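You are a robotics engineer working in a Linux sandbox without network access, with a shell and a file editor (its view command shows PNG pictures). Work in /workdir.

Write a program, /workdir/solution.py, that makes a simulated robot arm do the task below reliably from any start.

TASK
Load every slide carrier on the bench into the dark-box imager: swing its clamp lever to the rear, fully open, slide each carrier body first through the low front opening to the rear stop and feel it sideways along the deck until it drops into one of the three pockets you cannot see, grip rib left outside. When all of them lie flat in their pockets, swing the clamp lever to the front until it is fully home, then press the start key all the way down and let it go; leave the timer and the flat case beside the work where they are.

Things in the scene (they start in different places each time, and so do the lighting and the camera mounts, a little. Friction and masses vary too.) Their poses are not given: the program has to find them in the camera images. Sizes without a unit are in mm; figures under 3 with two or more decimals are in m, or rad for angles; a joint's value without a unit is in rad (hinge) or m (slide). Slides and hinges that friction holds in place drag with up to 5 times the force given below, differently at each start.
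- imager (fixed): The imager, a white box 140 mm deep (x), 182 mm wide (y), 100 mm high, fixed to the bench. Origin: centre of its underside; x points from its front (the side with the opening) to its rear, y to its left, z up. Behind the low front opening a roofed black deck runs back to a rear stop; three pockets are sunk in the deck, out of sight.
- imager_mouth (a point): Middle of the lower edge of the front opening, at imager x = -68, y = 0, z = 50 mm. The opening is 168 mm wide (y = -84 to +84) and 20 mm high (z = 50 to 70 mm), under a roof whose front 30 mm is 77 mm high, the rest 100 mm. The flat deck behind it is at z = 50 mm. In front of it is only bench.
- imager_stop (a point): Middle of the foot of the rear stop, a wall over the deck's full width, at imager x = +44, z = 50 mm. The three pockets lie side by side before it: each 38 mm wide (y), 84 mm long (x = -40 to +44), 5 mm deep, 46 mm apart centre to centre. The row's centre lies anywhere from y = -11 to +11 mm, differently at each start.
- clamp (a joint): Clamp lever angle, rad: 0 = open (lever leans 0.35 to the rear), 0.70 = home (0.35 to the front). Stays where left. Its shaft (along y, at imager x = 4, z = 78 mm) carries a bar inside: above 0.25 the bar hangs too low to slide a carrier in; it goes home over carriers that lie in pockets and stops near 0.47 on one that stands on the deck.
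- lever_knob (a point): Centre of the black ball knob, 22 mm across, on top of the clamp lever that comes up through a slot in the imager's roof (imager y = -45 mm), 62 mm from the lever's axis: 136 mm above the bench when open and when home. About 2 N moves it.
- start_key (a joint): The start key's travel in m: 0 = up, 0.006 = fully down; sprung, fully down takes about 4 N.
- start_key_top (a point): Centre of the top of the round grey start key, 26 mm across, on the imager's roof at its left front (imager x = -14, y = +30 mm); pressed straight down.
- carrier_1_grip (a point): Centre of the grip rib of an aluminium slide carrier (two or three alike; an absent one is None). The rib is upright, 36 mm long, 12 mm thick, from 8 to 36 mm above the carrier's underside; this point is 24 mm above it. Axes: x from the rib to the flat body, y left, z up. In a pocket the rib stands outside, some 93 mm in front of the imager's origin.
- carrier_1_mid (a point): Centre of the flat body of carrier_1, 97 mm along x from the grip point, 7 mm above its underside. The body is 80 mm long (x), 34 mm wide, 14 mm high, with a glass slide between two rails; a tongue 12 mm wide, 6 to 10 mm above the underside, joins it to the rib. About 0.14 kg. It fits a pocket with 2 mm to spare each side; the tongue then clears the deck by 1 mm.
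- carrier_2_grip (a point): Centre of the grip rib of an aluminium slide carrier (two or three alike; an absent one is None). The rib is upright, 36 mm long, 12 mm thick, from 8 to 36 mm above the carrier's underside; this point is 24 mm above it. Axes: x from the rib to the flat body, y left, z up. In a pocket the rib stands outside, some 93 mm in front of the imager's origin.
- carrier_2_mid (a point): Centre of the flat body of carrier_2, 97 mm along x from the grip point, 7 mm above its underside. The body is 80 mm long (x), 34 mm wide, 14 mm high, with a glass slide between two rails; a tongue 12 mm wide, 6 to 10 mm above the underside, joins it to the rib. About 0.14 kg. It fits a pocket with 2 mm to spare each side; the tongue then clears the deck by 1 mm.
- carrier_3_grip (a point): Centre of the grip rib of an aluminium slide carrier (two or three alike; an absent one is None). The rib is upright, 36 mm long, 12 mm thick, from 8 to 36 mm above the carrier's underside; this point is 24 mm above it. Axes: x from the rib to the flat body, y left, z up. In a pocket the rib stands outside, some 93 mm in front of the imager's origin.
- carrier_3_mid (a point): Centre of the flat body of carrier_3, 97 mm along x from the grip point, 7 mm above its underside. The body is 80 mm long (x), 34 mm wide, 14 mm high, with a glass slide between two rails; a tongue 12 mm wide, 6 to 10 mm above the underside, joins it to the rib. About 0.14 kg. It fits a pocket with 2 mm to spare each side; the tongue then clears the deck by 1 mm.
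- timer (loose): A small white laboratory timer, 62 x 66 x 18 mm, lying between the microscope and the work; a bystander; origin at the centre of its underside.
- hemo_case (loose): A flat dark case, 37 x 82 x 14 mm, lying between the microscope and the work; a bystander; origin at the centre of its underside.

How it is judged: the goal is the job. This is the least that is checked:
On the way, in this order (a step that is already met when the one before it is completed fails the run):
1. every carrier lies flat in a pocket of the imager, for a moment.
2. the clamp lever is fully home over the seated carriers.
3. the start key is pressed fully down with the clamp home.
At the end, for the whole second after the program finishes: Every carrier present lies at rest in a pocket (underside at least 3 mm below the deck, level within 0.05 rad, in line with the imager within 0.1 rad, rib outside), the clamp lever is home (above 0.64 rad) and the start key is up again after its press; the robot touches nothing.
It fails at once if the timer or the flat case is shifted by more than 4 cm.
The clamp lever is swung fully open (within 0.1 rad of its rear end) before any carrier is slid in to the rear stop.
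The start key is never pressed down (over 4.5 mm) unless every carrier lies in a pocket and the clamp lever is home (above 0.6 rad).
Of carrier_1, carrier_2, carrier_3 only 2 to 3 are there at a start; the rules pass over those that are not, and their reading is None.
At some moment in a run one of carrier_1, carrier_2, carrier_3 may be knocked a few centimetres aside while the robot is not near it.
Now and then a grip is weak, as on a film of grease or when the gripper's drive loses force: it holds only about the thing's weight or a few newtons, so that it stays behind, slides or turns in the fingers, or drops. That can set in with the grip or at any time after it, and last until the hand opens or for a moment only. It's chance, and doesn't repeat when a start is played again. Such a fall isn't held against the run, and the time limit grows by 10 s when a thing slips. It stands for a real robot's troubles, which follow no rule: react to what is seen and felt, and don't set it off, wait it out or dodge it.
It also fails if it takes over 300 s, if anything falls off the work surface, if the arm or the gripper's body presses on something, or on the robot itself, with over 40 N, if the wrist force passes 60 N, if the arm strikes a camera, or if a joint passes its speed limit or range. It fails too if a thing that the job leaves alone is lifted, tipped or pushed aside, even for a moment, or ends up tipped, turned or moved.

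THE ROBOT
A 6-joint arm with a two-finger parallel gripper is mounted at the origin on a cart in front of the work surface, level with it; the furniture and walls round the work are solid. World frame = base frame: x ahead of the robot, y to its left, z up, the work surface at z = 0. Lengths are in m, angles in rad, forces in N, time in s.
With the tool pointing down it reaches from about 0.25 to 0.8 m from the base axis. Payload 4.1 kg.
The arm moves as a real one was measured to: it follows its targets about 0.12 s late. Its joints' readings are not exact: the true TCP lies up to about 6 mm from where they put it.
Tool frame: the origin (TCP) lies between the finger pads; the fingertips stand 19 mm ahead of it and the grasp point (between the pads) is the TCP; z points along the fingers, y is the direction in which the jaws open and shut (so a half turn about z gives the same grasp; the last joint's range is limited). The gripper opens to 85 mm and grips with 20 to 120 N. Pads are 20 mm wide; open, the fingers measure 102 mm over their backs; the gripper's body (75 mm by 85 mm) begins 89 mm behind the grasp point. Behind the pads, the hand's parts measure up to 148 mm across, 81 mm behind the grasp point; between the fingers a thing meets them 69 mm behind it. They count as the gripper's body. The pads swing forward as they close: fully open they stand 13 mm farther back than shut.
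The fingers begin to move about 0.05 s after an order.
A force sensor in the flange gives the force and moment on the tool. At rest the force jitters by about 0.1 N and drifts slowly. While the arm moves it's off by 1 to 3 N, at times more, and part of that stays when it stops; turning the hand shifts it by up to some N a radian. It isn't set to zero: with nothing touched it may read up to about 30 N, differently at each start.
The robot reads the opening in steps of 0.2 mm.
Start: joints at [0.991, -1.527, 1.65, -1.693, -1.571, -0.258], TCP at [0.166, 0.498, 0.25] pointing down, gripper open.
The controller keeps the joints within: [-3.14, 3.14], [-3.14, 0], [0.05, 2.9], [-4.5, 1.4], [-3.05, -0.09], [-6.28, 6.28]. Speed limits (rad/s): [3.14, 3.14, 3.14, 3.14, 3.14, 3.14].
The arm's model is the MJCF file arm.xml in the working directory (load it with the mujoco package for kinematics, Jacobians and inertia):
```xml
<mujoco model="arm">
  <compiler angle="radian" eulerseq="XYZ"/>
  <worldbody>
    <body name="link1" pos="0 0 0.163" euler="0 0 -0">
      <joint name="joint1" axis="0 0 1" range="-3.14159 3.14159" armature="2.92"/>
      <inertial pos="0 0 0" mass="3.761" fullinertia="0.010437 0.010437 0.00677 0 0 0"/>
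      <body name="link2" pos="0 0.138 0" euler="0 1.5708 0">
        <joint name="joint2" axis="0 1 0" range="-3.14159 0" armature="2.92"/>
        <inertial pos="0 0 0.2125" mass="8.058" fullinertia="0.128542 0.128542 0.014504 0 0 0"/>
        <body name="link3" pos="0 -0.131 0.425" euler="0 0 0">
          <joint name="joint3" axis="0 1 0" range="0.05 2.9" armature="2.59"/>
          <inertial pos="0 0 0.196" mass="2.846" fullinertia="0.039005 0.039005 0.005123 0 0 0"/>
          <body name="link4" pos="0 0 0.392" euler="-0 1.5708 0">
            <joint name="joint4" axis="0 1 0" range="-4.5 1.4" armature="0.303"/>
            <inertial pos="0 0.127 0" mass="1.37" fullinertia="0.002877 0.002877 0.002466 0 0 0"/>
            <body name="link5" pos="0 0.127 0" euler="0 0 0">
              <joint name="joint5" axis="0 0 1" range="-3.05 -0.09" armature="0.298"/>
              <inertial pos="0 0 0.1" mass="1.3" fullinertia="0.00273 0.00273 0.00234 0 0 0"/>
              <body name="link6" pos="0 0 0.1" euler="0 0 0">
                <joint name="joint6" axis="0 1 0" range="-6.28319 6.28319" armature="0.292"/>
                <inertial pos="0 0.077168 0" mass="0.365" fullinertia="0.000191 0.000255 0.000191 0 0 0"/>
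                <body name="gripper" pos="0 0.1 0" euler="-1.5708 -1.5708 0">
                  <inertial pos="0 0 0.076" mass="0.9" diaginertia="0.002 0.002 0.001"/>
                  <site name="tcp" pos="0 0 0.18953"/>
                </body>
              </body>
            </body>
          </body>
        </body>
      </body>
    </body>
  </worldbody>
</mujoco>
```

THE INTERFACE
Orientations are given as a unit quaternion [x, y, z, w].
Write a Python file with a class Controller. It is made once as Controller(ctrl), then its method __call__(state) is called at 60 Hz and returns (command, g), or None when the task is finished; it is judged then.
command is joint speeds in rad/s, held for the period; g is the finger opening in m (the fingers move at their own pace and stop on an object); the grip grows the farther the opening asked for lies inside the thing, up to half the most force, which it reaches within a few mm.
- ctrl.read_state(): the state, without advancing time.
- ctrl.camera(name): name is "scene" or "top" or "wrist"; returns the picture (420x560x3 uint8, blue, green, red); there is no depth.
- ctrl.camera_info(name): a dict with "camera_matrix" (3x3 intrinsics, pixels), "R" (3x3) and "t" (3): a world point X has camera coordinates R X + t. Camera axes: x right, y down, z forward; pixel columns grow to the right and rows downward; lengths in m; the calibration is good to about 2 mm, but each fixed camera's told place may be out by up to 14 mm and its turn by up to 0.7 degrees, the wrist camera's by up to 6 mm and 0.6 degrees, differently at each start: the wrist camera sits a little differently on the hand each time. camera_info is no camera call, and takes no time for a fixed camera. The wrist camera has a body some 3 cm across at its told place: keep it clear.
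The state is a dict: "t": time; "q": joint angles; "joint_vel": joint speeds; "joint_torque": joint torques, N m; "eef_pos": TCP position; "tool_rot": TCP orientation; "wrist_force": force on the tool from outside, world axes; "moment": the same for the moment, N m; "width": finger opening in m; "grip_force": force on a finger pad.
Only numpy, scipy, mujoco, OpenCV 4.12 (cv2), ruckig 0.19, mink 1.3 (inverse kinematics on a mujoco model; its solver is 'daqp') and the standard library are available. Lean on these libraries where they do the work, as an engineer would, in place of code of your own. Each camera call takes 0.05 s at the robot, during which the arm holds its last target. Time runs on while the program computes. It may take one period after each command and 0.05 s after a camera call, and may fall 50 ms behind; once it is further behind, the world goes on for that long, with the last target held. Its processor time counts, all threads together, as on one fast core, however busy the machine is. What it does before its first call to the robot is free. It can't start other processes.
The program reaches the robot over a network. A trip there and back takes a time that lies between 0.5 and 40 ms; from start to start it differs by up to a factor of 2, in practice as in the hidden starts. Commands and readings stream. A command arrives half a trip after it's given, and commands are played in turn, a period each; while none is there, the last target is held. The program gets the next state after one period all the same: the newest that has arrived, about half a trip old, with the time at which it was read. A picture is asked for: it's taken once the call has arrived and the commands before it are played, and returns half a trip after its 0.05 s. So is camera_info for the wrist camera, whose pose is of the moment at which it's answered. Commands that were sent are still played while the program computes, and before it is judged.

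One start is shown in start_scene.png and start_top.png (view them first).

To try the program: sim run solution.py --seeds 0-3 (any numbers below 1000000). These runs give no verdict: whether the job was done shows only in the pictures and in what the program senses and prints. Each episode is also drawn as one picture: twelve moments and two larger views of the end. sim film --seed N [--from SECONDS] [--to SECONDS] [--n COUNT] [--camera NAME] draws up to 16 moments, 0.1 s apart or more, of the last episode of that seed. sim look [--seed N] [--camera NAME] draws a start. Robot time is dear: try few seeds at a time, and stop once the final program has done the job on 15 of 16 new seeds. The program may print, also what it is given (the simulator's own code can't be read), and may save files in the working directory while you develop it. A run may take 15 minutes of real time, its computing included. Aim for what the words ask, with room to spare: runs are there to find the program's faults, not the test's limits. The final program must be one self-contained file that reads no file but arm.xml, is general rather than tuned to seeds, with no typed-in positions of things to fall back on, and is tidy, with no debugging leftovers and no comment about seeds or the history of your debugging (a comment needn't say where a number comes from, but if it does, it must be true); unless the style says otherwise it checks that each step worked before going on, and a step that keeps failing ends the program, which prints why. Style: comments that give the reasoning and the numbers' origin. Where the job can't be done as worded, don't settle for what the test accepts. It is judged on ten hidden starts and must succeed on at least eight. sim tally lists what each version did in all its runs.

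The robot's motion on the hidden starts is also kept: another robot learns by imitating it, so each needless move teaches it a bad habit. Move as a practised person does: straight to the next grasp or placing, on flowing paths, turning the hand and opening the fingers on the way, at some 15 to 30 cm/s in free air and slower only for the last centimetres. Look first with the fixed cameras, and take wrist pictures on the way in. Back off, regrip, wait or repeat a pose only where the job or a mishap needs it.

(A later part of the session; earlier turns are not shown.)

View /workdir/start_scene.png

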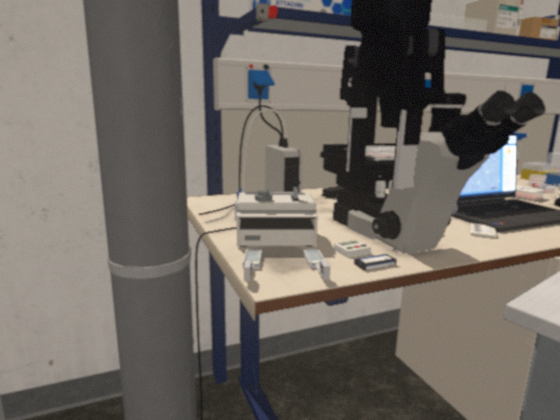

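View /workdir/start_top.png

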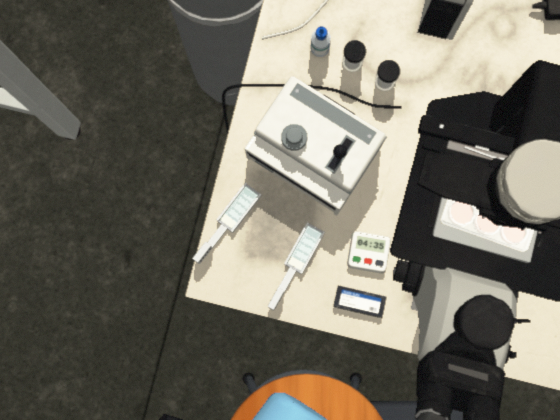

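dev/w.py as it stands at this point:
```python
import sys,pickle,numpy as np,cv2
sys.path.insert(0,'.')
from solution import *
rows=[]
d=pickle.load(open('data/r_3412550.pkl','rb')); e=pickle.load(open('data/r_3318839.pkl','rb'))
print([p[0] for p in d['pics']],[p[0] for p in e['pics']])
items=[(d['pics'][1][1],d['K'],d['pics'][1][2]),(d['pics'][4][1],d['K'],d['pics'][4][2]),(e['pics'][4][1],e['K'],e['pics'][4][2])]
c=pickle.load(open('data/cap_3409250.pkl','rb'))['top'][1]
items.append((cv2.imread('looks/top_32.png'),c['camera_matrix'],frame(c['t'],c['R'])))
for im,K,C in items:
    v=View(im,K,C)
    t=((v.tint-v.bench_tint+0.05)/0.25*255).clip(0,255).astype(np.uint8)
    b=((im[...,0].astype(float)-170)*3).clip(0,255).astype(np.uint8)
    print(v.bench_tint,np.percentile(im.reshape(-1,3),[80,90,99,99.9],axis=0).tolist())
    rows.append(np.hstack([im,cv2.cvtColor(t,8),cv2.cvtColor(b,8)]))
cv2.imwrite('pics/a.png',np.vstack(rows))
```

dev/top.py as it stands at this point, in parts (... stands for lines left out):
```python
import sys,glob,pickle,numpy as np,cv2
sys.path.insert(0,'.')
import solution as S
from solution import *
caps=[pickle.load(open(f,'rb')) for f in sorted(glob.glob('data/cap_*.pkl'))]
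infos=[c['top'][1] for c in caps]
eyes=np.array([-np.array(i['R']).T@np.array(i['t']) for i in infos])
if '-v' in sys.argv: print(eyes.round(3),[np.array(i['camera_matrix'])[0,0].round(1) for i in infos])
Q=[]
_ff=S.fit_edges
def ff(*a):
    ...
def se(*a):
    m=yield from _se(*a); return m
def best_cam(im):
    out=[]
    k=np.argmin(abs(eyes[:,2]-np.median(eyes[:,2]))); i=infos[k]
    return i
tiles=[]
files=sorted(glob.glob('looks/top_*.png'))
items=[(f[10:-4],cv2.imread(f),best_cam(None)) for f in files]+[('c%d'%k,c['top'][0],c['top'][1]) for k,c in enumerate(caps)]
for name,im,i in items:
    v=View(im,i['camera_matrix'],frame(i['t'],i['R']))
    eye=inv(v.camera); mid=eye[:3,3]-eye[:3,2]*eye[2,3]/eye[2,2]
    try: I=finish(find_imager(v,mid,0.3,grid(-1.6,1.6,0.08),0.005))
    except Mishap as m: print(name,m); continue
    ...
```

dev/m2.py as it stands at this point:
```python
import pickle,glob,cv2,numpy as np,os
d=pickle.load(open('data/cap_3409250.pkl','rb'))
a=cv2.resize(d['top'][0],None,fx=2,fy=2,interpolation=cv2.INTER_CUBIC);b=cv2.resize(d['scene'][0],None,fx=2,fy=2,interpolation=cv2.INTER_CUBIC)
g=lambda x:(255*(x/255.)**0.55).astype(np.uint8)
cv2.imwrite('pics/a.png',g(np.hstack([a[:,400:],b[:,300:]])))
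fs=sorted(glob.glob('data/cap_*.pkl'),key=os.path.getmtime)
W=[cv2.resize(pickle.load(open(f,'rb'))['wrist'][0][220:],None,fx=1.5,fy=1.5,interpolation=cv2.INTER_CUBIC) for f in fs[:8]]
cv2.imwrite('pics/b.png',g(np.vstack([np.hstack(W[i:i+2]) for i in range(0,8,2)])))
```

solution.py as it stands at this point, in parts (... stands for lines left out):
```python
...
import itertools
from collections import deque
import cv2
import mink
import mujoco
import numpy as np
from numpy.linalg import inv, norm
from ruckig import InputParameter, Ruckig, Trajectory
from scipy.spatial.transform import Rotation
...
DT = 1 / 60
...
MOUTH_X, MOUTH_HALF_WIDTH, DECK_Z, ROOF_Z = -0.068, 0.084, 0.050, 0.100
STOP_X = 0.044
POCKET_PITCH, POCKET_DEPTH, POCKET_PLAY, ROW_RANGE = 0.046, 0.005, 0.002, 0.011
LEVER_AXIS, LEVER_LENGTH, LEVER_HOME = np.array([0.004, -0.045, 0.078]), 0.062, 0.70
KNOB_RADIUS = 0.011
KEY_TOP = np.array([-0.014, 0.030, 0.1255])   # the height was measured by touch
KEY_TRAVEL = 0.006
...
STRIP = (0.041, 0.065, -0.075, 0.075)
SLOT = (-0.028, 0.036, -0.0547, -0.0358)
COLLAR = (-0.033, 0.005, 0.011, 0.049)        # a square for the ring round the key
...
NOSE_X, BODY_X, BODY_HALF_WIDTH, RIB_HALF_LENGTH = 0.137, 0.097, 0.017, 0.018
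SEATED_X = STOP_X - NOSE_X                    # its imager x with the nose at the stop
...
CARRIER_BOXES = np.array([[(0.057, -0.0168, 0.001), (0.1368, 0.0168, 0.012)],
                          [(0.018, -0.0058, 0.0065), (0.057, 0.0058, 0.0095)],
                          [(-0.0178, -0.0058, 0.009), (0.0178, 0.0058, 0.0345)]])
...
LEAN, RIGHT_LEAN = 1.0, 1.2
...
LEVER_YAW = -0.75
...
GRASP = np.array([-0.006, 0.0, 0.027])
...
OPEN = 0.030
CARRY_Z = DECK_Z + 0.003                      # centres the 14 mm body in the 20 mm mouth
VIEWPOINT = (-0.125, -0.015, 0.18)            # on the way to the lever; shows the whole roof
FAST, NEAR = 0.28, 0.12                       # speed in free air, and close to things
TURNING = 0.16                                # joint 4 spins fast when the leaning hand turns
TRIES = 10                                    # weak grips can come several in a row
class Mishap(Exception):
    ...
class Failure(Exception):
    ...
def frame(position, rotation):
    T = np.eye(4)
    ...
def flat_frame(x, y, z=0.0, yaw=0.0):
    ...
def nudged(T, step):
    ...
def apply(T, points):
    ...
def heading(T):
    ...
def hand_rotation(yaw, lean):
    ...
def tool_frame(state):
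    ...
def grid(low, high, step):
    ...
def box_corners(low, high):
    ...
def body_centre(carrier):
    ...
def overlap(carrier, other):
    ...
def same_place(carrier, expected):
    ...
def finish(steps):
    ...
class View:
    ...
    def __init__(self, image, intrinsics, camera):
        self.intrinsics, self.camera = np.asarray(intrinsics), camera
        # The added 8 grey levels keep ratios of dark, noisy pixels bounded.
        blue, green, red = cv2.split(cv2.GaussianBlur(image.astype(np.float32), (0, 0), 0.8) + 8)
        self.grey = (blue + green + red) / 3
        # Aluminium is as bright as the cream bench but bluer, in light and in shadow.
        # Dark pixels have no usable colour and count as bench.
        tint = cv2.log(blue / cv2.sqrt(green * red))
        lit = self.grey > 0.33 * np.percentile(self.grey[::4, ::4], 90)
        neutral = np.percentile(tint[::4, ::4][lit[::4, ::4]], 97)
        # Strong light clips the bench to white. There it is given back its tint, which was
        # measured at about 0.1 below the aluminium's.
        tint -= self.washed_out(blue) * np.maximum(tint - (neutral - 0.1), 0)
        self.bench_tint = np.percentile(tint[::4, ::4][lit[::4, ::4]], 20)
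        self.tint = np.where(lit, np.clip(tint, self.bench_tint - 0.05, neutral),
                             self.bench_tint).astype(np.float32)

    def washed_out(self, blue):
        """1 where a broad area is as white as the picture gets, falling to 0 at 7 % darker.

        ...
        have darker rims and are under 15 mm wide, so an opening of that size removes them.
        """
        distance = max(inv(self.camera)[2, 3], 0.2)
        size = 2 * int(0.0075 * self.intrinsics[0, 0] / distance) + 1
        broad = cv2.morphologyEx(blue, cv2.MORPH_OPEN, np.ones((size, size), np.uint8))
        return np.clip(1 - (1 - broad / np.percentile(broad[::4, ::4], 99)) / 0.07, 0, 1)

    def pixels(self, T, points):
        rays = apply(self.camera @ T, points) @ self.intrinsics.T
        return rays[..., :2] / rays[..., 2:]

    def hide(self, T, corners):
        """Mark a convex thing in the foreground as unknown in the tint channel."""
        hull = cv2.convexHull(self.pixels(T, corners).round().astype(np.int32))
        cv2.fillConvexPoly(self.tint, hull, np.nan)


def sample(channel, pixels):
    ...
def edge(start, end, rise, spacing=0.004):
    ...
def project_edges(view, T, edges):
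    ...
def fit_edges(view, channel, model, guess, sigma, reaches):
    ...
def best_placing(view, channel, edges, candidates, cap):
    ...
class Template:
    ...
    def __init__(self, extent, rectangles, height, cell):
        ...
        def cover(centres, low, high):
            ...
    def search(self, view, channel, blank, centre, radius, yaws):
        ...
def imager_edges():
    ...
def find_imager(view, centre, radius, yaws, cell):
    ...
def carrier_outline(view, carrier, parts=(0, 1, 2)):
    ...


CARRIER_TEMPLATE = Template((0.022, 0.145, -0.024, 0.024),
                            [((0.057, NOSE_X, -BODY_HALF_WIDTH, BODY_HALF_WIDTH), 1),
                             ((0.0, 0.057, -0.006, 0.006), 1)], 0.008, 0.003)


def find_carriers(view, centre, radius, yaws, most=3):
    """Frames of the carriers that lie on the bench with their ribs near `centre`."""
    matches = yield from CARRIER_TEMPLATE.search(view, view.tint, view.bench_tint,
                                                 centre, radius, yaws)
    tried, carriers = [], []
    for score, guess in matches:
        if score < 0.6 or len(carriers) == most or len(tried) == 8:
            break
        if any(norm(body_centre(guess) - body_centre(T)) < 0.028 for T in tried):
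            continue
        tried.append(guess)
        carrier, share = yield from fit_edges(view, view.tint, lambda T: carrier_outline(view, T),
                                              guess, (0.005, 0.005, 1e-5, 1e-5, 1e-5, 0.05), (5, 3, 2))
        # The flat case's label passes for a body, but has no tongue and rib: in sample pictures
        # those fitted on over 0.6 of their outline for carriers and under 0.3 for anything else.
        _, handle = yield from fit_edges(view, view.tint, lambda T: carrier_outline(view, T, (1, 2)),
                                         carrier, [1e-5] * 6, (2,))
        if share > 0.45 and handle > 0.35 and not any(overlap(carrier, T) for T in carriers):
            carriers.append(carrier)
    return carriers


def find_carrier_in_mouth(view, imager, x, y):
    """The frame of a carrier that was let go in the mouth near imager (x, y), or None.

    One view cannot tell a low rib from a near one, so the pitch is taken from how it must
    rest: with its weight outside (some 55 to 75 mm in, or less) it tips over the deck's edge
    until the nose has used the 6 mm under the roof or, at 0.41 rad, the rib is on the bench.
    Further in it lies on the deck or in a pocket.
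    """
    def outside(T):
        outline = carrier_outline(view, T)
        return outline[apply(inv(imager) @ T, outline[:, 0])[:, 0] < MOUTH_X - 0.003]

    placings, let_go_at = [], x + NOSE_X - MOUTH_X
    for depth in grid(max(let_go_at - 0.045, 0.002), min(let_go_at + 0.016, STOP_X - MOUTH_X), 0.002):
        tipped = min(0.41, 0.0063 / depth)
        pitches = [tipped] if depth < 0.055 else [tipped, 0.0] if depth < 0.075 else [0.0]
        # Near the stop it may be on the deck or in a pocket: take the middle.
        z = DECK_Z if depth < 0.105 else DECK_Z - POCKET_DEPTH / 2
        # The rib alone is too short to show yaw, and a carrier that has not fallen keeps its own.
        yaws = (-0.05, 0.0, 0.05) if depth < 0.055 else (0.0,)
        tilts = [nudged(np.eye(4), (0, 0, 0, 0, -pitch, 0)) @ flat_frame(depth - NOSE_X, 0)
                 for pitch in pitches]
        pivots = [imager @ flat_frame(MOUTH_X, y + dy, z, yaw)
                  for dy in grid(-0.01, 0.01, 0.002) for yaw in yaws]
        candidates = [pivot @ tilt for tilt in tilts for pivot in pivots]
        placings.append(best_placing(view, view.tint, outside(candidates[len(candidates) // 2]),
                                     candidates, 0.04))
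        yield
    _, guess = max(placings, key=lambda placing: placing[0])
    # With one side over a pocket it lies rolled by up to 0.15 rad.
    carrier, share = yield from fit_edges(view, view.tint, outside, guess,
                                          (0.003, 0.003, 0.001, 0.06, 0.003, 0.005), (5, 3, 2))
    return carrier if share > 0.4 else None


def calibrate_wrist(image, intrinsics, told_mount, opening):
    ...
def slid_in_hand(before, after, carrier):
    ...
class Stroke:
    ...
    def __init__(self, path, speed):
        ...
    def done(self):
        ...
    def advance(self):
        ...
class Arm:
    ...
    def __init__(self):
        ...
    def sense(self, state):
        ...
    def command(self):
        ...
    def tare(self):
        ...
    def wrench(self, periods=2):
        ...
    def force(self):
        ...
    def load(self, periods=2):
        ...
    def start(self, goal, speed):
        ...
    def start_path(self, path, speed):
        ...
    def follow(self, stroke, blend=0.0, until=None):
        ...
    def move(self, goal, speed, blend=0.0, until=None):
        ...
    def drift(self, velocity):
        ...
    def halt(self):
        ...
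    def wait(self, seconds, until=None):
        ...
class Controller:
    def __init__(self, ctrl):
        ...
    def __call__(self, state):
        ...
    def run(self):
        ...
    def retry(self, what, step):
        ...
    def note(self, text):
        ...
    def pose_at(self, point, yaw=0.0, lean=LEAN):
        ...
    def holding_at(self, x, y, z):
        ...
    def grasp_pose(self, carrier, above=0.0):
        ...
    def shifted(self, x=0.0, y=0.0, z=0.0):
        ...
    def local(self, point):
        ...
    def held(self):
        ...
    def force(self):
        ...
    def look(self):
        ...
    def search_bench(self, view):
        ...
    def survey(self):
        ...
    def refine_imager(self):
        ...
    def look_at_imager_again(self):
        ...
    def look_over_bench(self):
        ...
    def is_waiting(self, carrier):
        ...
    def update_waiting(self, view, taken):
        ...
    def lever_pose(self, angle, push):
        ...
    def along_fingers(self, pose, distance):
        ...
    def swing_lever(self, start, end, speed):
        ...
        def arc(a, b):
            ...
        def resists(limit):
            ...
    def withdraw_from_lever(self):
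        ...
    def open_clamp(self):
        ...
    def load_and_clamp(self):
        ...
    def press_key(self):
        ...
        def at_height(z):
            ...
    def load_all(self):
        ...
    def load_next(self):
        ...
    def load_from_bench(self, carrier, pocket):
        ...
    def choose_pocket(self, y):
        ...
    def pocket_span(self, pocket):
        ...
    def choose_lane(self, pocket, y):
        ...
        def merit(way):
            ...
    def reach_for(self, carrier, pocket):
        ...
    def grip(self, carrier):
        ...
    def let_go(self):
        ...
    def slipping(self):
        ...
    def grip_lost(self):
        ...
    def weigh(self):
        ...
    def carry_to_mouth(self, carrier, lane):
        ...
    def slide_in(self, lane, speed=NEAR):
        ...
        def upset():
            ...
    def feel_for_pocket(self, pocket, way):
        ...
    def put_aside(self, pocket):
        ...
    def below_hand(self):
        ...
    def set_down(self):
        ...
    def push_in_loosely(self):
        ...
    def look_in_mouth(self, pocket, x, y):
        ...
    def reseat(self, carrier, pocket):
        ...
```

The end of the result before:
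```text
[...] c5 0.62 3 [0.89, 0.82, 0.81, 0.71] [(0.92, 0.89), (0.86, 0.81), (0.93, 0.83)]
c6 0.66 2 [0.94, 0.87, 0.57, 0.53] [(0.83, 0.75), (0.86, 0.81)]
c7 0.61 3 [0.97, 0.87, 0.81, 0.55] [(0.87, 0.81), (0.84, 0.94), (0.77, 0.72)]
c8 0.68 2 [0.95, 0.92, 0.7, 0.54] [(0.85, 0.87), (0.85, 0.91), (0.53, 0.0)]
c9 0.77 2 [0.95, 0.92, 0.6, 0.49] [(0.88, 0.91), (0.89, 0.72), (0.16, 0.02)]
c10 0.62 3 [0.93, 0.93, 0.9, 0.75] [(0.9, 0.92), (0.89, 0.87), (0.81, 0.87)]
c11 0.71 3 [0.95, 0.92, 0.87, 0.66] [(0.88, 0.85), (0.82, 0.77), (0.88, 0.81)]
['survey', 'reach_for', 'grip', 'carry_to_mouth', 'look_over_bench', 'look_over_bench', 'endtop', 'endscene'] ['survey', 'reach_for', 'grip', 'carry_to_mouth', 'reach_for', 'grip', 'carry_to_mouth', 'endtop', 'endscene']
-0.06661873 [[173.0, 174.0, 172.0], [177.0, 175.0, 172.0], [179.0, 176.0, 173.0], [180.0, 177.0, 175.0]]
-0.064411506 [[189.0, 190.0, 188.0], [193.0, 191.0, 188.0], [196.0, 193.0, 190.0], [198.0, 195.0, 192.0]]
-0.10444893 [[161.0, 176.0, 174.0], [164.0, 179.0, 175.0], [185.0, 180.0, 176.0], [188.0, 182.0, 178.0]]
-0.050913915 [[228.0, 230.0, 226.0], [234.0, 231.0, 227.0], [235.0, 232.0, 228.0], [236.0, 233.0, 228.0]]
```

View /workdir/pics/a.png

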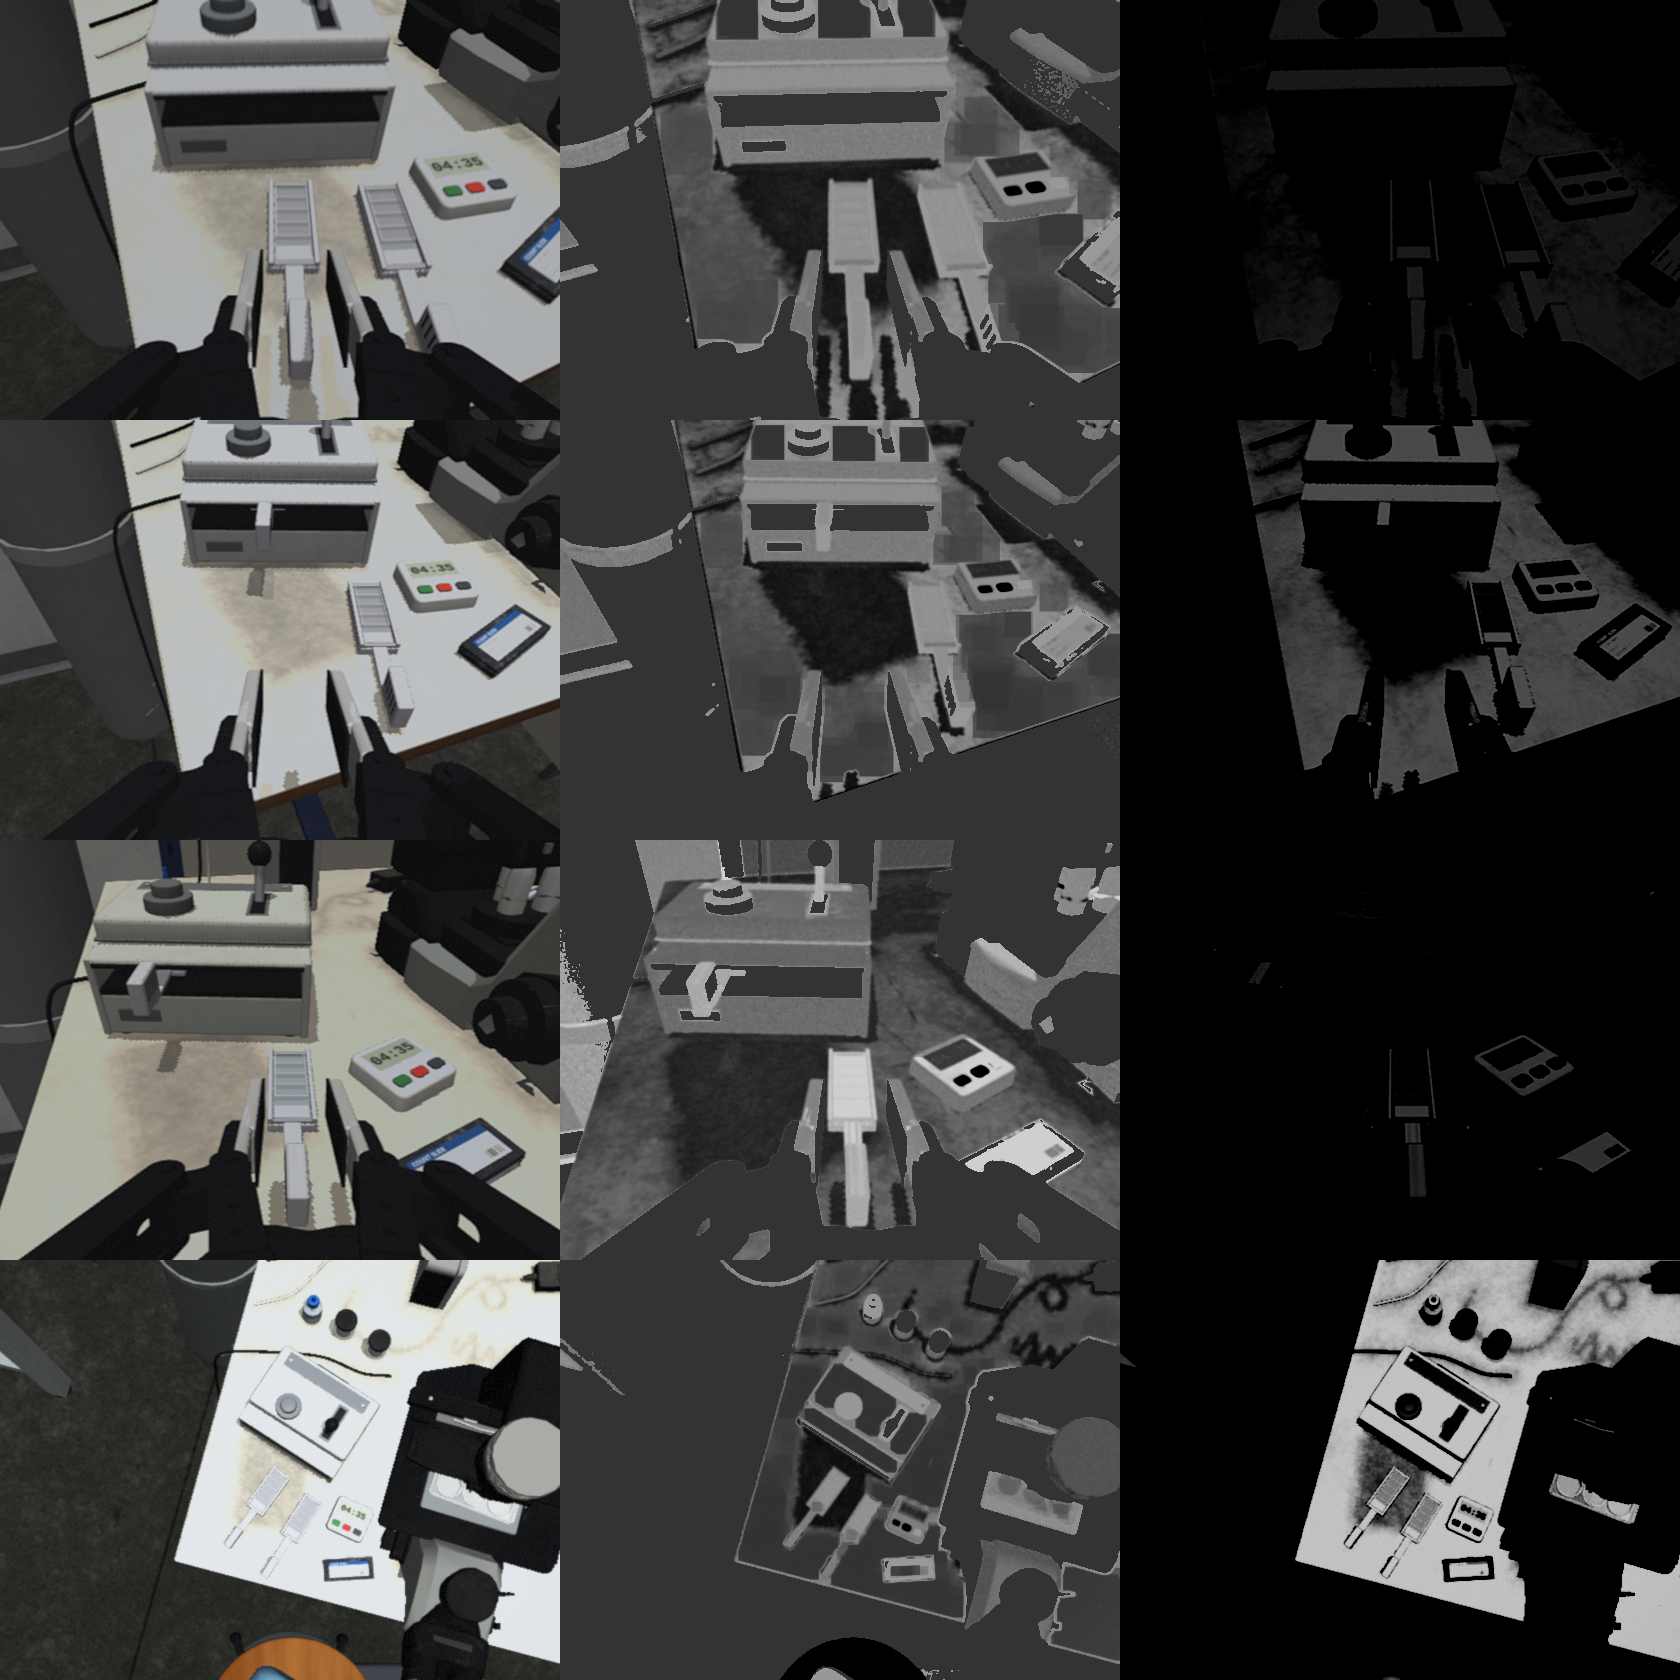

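```bash
cd /workdir && python - <<'E'
s=open('solution.py').read()
a=s[s.index("        # Aluminium is as bright as the cream bench"):s.index("    def pixels(self")]
b='''        # Aluminium is as bright as the cream bench but bluer, in light and in shadow.
        # Dark pixels have no usable colour and count as bench.
        tint = cv2.log(blue / cv2.sqrt(green * red))
        lit = self.grey > 0.33 * np.percentile(self.grey[::4, ::4], 90)
        bench, metal = np.percentile(tint[::4, ::4][lit[::4, ::4]], [20, 97])
        self.tints = [np.where(lit, np.clip(tint, bench - 0.05, metal) - bench, 0).astype(np.float32)]
        # Strong light clips the bench to white, and a carrier then shows only by its glass and
        # rims, which stay darker. For such pictures a second channel gives all that is white
        # the bench's usual tint, measured at about 0.1 below the metal's.
        white = np.clip(1 + (blue / np.percentile(blue[::4, ::4], 99) - 1) / 0.1, 0, 1)
        if np.mean(white[::4, ::4][lit[::4, ::4]] > 0.6) > 0.25:
            restored = np.clip(tint - metal + 0.1, -0.02, 0.1) * (1 - white)
            self.tints.append(np.where(lit, restored, 0).astype(np.float32))

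'''
s=s.replace(a,b)
s=s.replace('''unknown in the tint channel."""''','''unknown in the tint channels."""''')
s=s.replace('''        cv2.fillConvexPoly(self.tint, hull, np.nan)
''','''        for tint in self.tints:
            cv2.fillConvexPoly(tint, hull, np.nan)
''')
a=s[s.index("def find_carriers("):s.index("def find_carrier_in_mouth")]
b='''def fit_carriers(view, tint, centre, radius, yaws, most):
    """(share of the outline that fits, frame) for each carrier that one tint channel shows."""
    matches = yield from CARRIER_TEMPLATE.search(view, tint, 0.0, centre, radius, yaws)
    tried, fits = [], []
    for score, guess in matches:
        if score < 0.6 or len(fits) == most or len(tried) == 8:
            break
        if any(overlap(guess, T) for T in tried):
            continue
        tried.append(guess)
        carrier, share = yield from fit_edges(view, tint, lambda T: carrier_outline(view, T), guess,
                                              (0.005, 0.005, 1e-5, 1e-5, 1e-5, 0.05), (5, 3, 2))
        # The flat case's label passes for a body, but has no tongue and rib: in sample pictures
        # those fitted on over 0.6 of their outline for carriers and under 0.3 for anything else.
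        _, handle = yield from fit_edges(view, tint, lambda T: carrier_outline(view, T, (1, 2)),
                                         carrier, [1e-5] * 6, (2,))
        if share > 0.45 and handle > 0.35:
            fits.append((share, carrier))
    return fits


def find_carriers(view, centre, radius, yaws, most=3):
    """Frames of the carriers that lie on the bench with their ribs near `centre`."""
    fits, carriers = [], []
    for tint in view.tints:
        fits += yield from fit_carriers(view, tint, centre, radius, yaws, most)
    for _, carrier in sorted(fits, key=lambda fit: -fit[0]):
        if not any(overlap(carrier, T) for T in carriers):
            carriers.append(carrier)
    return carriers[:most]


'''
s=s.replace(a,b)
s=s.replace("best_placing(view, view.tint, outside","best_placing(view, view.tints[0], outside").replace("fit_edges(view, view.tint, outside","fit_edges(view, view.tints[0], outside")
assert 'view.tint,' not in s
open('solution.py','w').write(s)
E
cat > dev/top.py <<'E'
import sys,glob,pickle,numpy as np,cv2
sys.path.insert(0,'.')
import solution as S
from solution import *
caps=[pickle.load(open(f,'rb')) for f in sorted(glob.glob('data/cap_*.pkl'))]
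infos=[c['top'][1] for c in caps]
eyes=np.array([-np.array(i['R']).T@np.array(i['t']) for i in infos])
Q=[]
_ff=S.fit_edges
def ff(*a):
    T,q=yield from _ff(*a); Q.append(round(float(q),2)); return T,q
S.fit_edges=ff
nom=infos[np.argmin(abs(eyes[:,2]-np.median(eyes[:,2])))]
items=[(f[10:-4],cv2.imread(f),nom) for f in sorted(glob.glob('looks/top_*.png'))]+[('c%d'%k,c['top'][0],c['top'][1]) for k,c in enumerate(caps)]
def over(im,extra):
    "overexpose until the bench's blue is `extra` times the clip level"
    w=np.percentile(im.reshape(-1,3),99.7,axis=0); k=max(1,extra*w[0]/np.percentile(im[280:340,200:330,0],70))
    return (np.minimum(im*k,w)+np.random.randn(*im.shape)).clip(0,255).astype(np.uint8)
tiles=[]
for name,im,i in items:
    cam=frame(i['t'],i['R']); v=View(im,i['camera_matrix'],cam)
    eye=inv(v.camera); mid=eye[:3,3]-eye[:3,2]*eye[2,3]/eye[2,2]
    I=finish(find_imager(v,mid,0.3,grid(-1.6,1.6,0.08),0.005)); Q.clear()
    c=apply(I,(-0.24,-0.01,0)); ys=heading(I)+grid(-0.96,0.96,0.08)
    C=finish(find_carriers(v,c,0.16,ys)); q=list(zip(Q[::2],Q[1::2])); Q.clear()
    im2=over(im,1.03); v2=View(im2,i['camera_matrix'],cam); C2=finish(find_carriers(v2,c,0.16,ys)); q2=list(zip(Q[::2],Q[1::2]))
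    v2.tints=v2.tints[:1]; n1=len(finish(find_carriers(v2,c,0.16,ys)))
    err=[round(1e3*min(norm(T[:3,3]-U[:3,3]) for U in C),1) for T in C2]
    print(name,len(v.tints),len(C),q if len(v.tints)>1 else '','| over: old',n1,'new',len(C2),np.array(err),'' if len(C2)==len(C) else ('BAD',q2))
    t=im2.copy()
    for T in C2:
        for p in v.pixels(T,carrier_outline(v,T)[:,0]): cv2.circle(t,tuple(p.round().astype(int)),0,(0,0,255))
    t=t[150:350,170:400].copy(); cv2.putText(t,name,(5,20),0,0.6,(0,255,255),2); tiles.append(t)
while len(tiles)%8: tiles.append(tiles[0]*0)
cv2.imwrite('pics/b.png',np.vstack([np.hstack(tiles[i:i+8]) for i in range(0,len(tiles),8)]))
E
python dev/top.py
sed -i 's/t=((v.tint-v.bench_tint+0.05).*/t=((v.tints[0]+0.05)\/0.25*255).clip(0,255).astype(np.uint8)/; s/b=((im\[.*/b=((v.tints[-1]+0.05)\/0.25*255).clip(0,255).astype(np.uint8)/; s/print(v.bench_tint.*/print(len(v.tints))/' dev/w.py; python dev/w.py
```

View /workdir/pics/a.png

```text
100 1 2  | over: old 2 new 2 [0.5 1.2] 
101 1 2  | over: old 2 new 2 [0.4 0.4] 
102 1 2  | over: old 2 new 2 [0.2 0.6] 
103 1 1  | over: old 1 new 1 [0.1] 
104 1 2  | over: old 0 new 0 [] ('BAD', [(0.0, 0.0), (0.0, 0.0), (0.0, 0.0), (0.0, 0.0), (0.0, 0.0), (0.0, 0.0), (0.0, 0.0), (0.0, 0.0), (0.0, 0.0), (0.0, 0.0)])
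105 1 2  | over: old 0 new 0 [] ('BAD', [(0.0, 0.0), (0.02, 0.06), (0.0, 0.0), (0.0, 0.0), (0.0, 0.0), (0.0, 0.0), (0.0, 0.0), (0.0, 0.0), (0.0, 0.0), (0.0, 0.0), (0.0, 0.0), (0.0, 0.0), (0.0, 0.0), (0.0, 0.0)])
106 1 2  | over: old 2 new 2 [0.  0.4] 
107 1 2  | over: old 2 new 2 [ 0.1 68.6] 
108 1 2  | over: old 1 new 1 [0.4] ('BAD', [(0.0, 0.0), (0.02, 0.06), (0.0, 0.0), (0.0, 0.0), (0.0, 0.0), (0.78, 0.45), (0.0, 0.0), (0.0, 0.0), (0.0, 0.0), (0.0, 0.0), (0.0, 0.0), (0.0, 0.0)])
109 1 3  | over: old 2 new 2 [14.4  0.6] ('BAD', [(0.0, 0.0), (0.66, 0.7), (0.0, 0.0), (0.0, 0.0), (0.0, 0.0), (0.0, 0.0), (0.68, 0.7), (0.0, 0.0), (0.0, 0.0), (0.0, 0.0), (0.01, 0.02), (0.0, 0.0), (0.0, 0.0), (0.0, 0.0)])
110 1 2  | over: old 2 new 2 [0.1 0.6] 
111 1 2  | over: old 2 new 2 [1.7 0.6] 
112 1 2  | over: old 1 new 1 [0.3] ('BAD', [(0.94, 0.85), (0.0, 0.0), (0.0, 0.0), (0.0, 0.0), (0.0, 0.0), (0.0, 0.0), (0.0, 0.0), (0.02, 0.06), (0.0, 0.0), (0.0, 0.0), (0.0, 0.0), (0.0, 0.0), (0.0, 0.0), (0.0, 0.0), (0.0, 0.0), (0.73, 0.55)])
113 1 2  | over: old 2 new 2 [0.8 0.5] 
114 2 1 [(0.0, 0.0), (0.0, 0.0), (0.0, 0.0), (0.93, 0.81), (0.0, 0.0), (0.0, 0.0), (0.0, 0.0), (0.0, 0.0), (0.0, 0.0), (0.0, 0.0), (0.0, 0.0), (0.0, 0.0), (0.0, 0.0), (0.0, 0.0), (0.95, 0.89), (0.6, 0.31)] | over: old 1 new 1 [0.3] 
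115 2 2 [(0.01, 0.0), (0.0, 0.0), (0.0, 0.0), (0.0, 0.0), (0.0, 0.0), (0.0, 0.0), (0.75, 0.79), (0.83, 0.76), (0.0, 0.0), (0.0, 0.0), (0.0, 0.0), (0.0, 0.0), (0.0, 0.0), (0.61, 0.2), (0.46, 0.48)] | over: old 0 new 0 [] ('BAD', [(0.0, 0.0), (0.0, 0.0), (0.0, 0.0), (0.0, 0.0), (0.49, 0.35), (0.0, 0.0), (0.0, 0.0), (0.02, 0.04), (0.0, 0.0), (0.0, 0.0), (0.0, 0.0), (0.0, 0.0)])
116 1 3  | over: old 1 new 1 [2.] ('BAD', [(0.0, 0.0), (0.75, 0.87), (0.0, 0.0), (0.0, 0.0), (0.0, 0.0), (0.01, 0.02), (0.0, 0.0), (0.0, 0.0), (0.0, 0.0), (0.0, 0.0), (0.0, 0.0), (0.02, 0.04), (0.82, 0.7)])
117 1 2  | over: old 1 new 1 [0.3] ('BAD', [(0.0, 0.0), (0.0, 0.0), (0.0, 0.0), (0.63, 0.67), (0.0, 0.0), (0.0, 0.0), (0.02, 0.04), (0.0, 0.0), (0.0, 0.0), (0.0, 0.0), (0.0, 0.0)])
118 1 3  | over: old 2 new 2 [0.1 0.1] ('BAD', [(0.0, 0.0), (0.0, 0.0), (0.02, 0.04), (0.02, 0.04), (0.73, 0.85), (0.0, 0.0), (0.0, 0.0), (0.89, 0.72), (0.0, 0.0), (0.0, 0.0), (0.02, 0.04), (0.0, 0.0), (0.0, 0.0), (0.0, 0.0), (0.73, 0.75), (0.7, 0.55)])
119 1 3  | over: old 0 new 0 [] ('BAD', [(0.0, 0.0), (0.0, 0.0), (0.0, 0.0), (0.0, 0.0), (0.0, 0.0), (0.0, 0.0), (0.0, 0.0), (0.0, 0.0), (0.0, 0.0), (0.0, 0.0), (0.0, 0.0), (0.0, 0.0), (0.0, 0.0), (0.0, 0.0), (0.0, 0.0), (0.0, 0.0)])
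120 1 2  | over: old 1 new 1 [0.6] ('BAD', [(0.0, 0.0), (0.0, 0.0), (0.0, 0.0), (0.82, 0.83), (0.22, 0.0), (0.0, 0.0), (0.0, 0.0), (0.0, 0.0), (0.0, 0.0), (0.0, 0.0), (0.0, 0.0), (0.8, 0.77), (0.35, 0.42)])
121 1 3  | over: old 3 new 3 [0.2 1.4 1.8] 
122 1 3  | over: old 1 new 1 [0.5] ('BAD', [(0.0, 0.0), (0.0, 0.0), (0.77, 0.72), (0.0, 0.0), (0.0, 0.0), (0.0, 0.0), (0.0, 0.0), (0.0, 0.0), (0.0, 0.0)])
123 1 2  | over: old 2 new 2 [0.4 0.3] 
124 1 2  | over: old 1 new 1 [20.1] ('BAD', [(0.0, 0.0), (0.02, 0.04), (0.53, 0.4), (0.0, 0.0), (0.0, 0.0), (0.01, 0.02), (0.0, 0.0), (0.0, 0.0), (0.01, 0.02), (0.0, 0.0), (0.0, 0.0), (0.0, 0.0)])
125 1 2  | over: old 1 new 1 [0.2] ('BAD', [(0.0, 0.0), (0.0, 0.0), (0.83, 0.83), (0.0, 0.0), (0.0, 0.0), (0.0, 0.0), (0.01, 0.02), (0.0, 0.0), (0.0, 0.0), (0.0, 0.0), (0.8, 0.68)])
126 1 3  | over: old 1 new 2 [0.5 1.1] ('BAD', [(0.0, 0.0), (0.0, 0.0), (0.0, 0.0), (0.0, 0.0), (0.0, 0.0), (0.0, 0.0), (0.0, 0.0), (0.78, 0.64), (0.0, 0.0), (0.0, 0.0), (0.0, 0.0), (0.0, 0.0), (0.0, 0.0), (0.0, 0.0), (0.66, 0.38), (0.62, 0.39)])
127 1 3  | over: old 2 new 2 [0.6 1.5] ('BAD', [(0.0, 0.0), (0.0, 0.0), (0.76, 0.7), (0.03, 0.08), (0.0, 0.0), (0.68, 0.49), (0.0, 0.0), (0.0, 0.0), (0.0, 0.0), (0.0, 0.0), (0.02, 0.06), (0.0, 0.0), (0.49, 0.47)])
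128 1 2  | over: old 0 new 0 [] ('BAD', [])
129 1 3  | over: old 2 new 2 [0.4 2.1] ('BAD', [(0.0, 0.0), (0.0, 0.0), (0.02, 0.06), (0.02, 0.06), (0.0, 0.0), (0.86, 0.79), (0.78, 0.7), (0.0, 0.0), (0.0, 0.0), (0.0, 0.0)])
130 1 2  | over: old 2 new 2 [0.1 0.7] 
131 1 3  | over: old 1 new 1 [1.] ('BAD', [(0.0, 0.0), (0.0, 0.0), (0.77, 0.62), (0.0, 0.0), (0.0, 0.0), (0.0, 0.0), (0.0, 0.0), (0.0, 0.0), (0.0, 0.0), (0.0, 0.0), (0.0, 0.0), (0.0, 0.0), (0.0, 0.0), (0.8, 0.57)])
132 1 2  | over: old 2 new 2 [0.4 0.2] 
133 1 2  | over: old 2 new 2 [0.4 0.3] 
134 1 3  | over: old 1 new 1 [0.2] ('BAD', [(0.02, 0.04), (0.9, 0.96), (0.0, 0.0), (0.0, 0.0), (0.29, 0.09), (0.0, 0.0), (0.0, 0.0), (0.0, 0.0), (0.02, 0.04), (0.0, 0.0), (0.0, 0.0), (0.86, 0.83)])
135 1 2  | over: old 1 new 2 [0.8 0.8] 
136 1 2  | over: old 1 new 1 [0.9] ('BAD', [(0.02, 0.04), (0.0, 0.0), (0.0, 0.0), (0.0, 0.0), (0.7, 0.55), (0.0, 0.0), (0.0, 0.0), (0.0, 0.0), (0.0, 0.0), (0.0, 0.0), (0.0, 0.0), (0.0, 0.0), (0.0, 0.0), (0.53, 0.15)])
137 1 2  | over: old 1 new 2 [0.1 1.3] 
138 1 3  | over: old 1 new 1 [0.4] ('BAD', [(0.0, 0.0), (0.0, 0.0), (0.78, 0.66), (0.0, 0.0), (0.0, 0.0)])
139 1 3  | over: old 2 new 2 [0.9 1.4] ('BAD', [(0.0, 0.0), (0.0, 0.0), (0.02, 0.08), (0.0, 0.0), (0.0, 0.0), (0.72, 0.57), (0.02, 0.06), (0.66, 0.42), (0.0, 0.0), (0.02, 0.04), (0.0, 0.0), (0.0, 0.0), (0.0, 0.0), (0.0, 0.0), (0.36, 0.02), (0.0, 0.0)])
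140 1 3  | over: old 2 new 2 [1.1 1.1] ('BAD', [(0.01, 0.06), (0.05, 0.0), (0.0, 0.0), (0.68, 0.54), (0.51, 0.42), (0.52, 0.0), (0.0, 0.0), (0.0, 0.0), (0.0, 0.0), (0.0, 0.0)])
141 1 2  | over: old 2 new 2 [0.8 0.5] 
142 1 3  | over: old 1 new 1 [1.9] ('BAD', [(0.0, 0.0), (0.03, 0.1), (0.0, 0.0), (0.0, 0.0), (0.0, 0.0), (0.0, 0.0), (0.02, 0.04), (0.8, 0.63), (0.0, 0.0), (0.0, 0.0), (0.0, 0.0), (0.02, 0.04), (0.0, 0.0), (0.0, 0.0), (0.83, 0.67)])
143 1 3  | over: old 1 new 1 [0.7] ('BAD', [(0.02, 0.08), (0.8, 0.7), (0.0, 0.0), (0.0, 0.0), (0.0, 0.0), (0.0, 0.0), (0.0, 0.0), (0.59, 0.32), (0.58, 0.3), (0.0, 0.0)])
144 1 2  | over: old 1 new 1 [0.2] ('BAD', [(0.0, 0.0), (0.0, 0.0), (0.0, 0.0), (0.0, 0.0), (0.79, 0.7), (0.0, 0.0), (0.0, 0.0), (0.0, 0.0), (0.0, 0.0), (0.0, 0.0), (0.0, 0.0), (0.0, 0.0), (0.71, 0.45)])
145 1 2  | over: old 1 new 1 [0.8] ('BAD', [(0.03, 0.06), (0.0, 0.0), (0.0, 0.0), (0.0, 0.0), (0.93, 0.85), (0.0, 0.0), (0.0, 0.0), (0.0, 0.0), (0.0, 0.0), (0.0, 0.0), (0.01, 0.02), (0.0, 0.0), (0.0, 0.0), (0.0, 0.0), (0.79, 0.54), (0.0, 0.0)])
146 1 2  | over: old 1 new 1 [1.3] ('BAD', [(0.53, 0.4), (0.0, 0.0)])
147 1 3  | over: old 1 new 1 [0.8] ('BAD', [(0.0, 0.0), (0.0, 0.0), (0.01, 0.02), (0.0, 0.0), (0.0, 0.0), (0.93, 0.89), (0.0, 0.0), (0.0, 0.0), (0.0, 0.0), (0.0, 0.0), (0.0, 0.0), (0.0, 0.0)])
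32 2 2 [(0.0, 0.0), (0.0, 0.0), (0.0, 0.0), (0.0, 0.0), (0.75, 0.75), (0.0, 0.0), (0.0, 0.0), (0.0, 0.0), (0.0, 0.0), (0.0, 0.0), (0.0, 0.0), (0.0, 0.0), (0.0, 0.0), (0.82, 0.7), (0.69, 0.53)] | over: old 1 new 2 [0.2 0.4] 
c0 2 2 [(0.0, 0.0), (0.0, 0.0), (0.0, 0.0), (0.0, 0.0), (0.0, 0.0), (0.84, 0.72), (0.0, 0.0), (0.91, 0.83), (0.0, 0.0), (0.0, 0.0), (0.0, 0.0), (0.0, 0.0), (0.0, 0.0), (0.0, 0.0), (0.73, 0.55), (0.67, 0.35)] | over: old 2 new 2 [0.6 0.5] 
c1 1 3  | over: old 1 new 2 [0.4 8.1] ('BAD', [(0.0, 0.0), (0.84, 0.81), (0.0, 0.0), (0.0, 0.0), (0.0, 0.0), (0.02, 0.06), (0.0, 0.0), (0.02, 0.06), (0.0, 0.0), (0.0, 0.0), (0.0, 0.0), (0.91, 0.64), (0.57, 0.35), (0.39, 0.42), (0.0, 0.0)])
c2 1 3  | over: old 3 new 3 [0.7 1.  7.8] 
c3 1 3  | over: old 1 new 1 [0.2] ('BAD', [(0.86, 0.62), (0.0, 0.0), (0.27, 0.02), (0.0, 0.0), (0.0, 0.0)])
c4 1 3  | over: old 2 new 2 [0.6 0.9] ('BAD', [(0.0, 0.0), (0.0, 0.0), (0.02, 0.06), (0.0, 0.0), (0.0, 0.0), (0.86, 0.53), (0.66, 0.43), (0.0, 0.0), (0.0, 0.0), (0.0, 0.0), (0.0, 0.0), (0.0, 0.0)])
c5 1 3  | over: old 1 new 1 [0.5] ('BAD', [(0.0, 0.0), (0.0, 0.0), (0.04, 0.16), (0.0, 0.0), (0.0, 0.0), (0.0, 0.0), (0.82, 0.83), (0.32, 0.06), (0.0, 0.0), (0.0, 0.0), (0.0, 0.0), (0.0, 0.0), (0.0, 0.0), (0.65, 0.4)])
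c6 1 1  | over: old 1 new 1 [0.6] 
c7 1 2  | over: old 2 new 3 [ 1.   4.6 59.9] ('BAD', [(0.0, 0.0), (0.8, 0.53), (0.0, 0.0), (0.0, 0.0), (0.02, 0.08), (0.73, 0.72), (0.0, 0.0), (0.0, 0.0), (0.0, 0.0), (0.0, 0.0), (0.0, 0.0), (0.0, 0.0), (0.88, 0.79), (0.55, 0.46), (0.0, 0.0)])
c8 1 2  | over: old 1 new 1 [0.5] ('BAD', [(0.0, 0.0), (0.02, 0.04), (0.8, 0.58), (0.0, 0.0), (0.0, 0.0), (0.0, 0.0), (0.0, 0.0), (0.0, 0.0), (0.0, 0.0), (0.0, 0.0), (0.0, 0.0), (0.0, 0.0), (0.52, 0.47)])
c9 1 2  | over: old 1 new 1 [1.9] ('BAD', [(0.87, 0.75), (0.18, 0.09), (0.0, 0.0), (0.0, 0.0), (0.0, 0.0), (0.88, 0.75)])
c10 1 3  | over: old 2 new 2 [ 0.7 19.2] ('BAD', [(0.0, 0.0), (0.01, 0.02), (0.0, 0.0), (0.0, 0.0), (0.02, 0.02), (0.76, 0.85), (0.57, 0.43), (0.0, 0.0), (0.0, 0.0), (0.02, 0.02), (0.0, 0.0), (0.0, 0.0), (0.0, 0.0), (0.0, 0.0), (0.74, 0.47)])
c11 1 3  | over: old 3 new 3 [0.1 1.1 0.6] 
['survey', 'reach_for', 'grip', 'carry_to_mouth', 'look_over_bench', 'look_over_bench', 'endtop', 'endscene'] ['survey', 'reach_for', 'grip', 'carry_to_mouth', 'reach_for', 'grip', 'carry_to_mouth', 'endtop', 'endscene']
2
2
1
2
```

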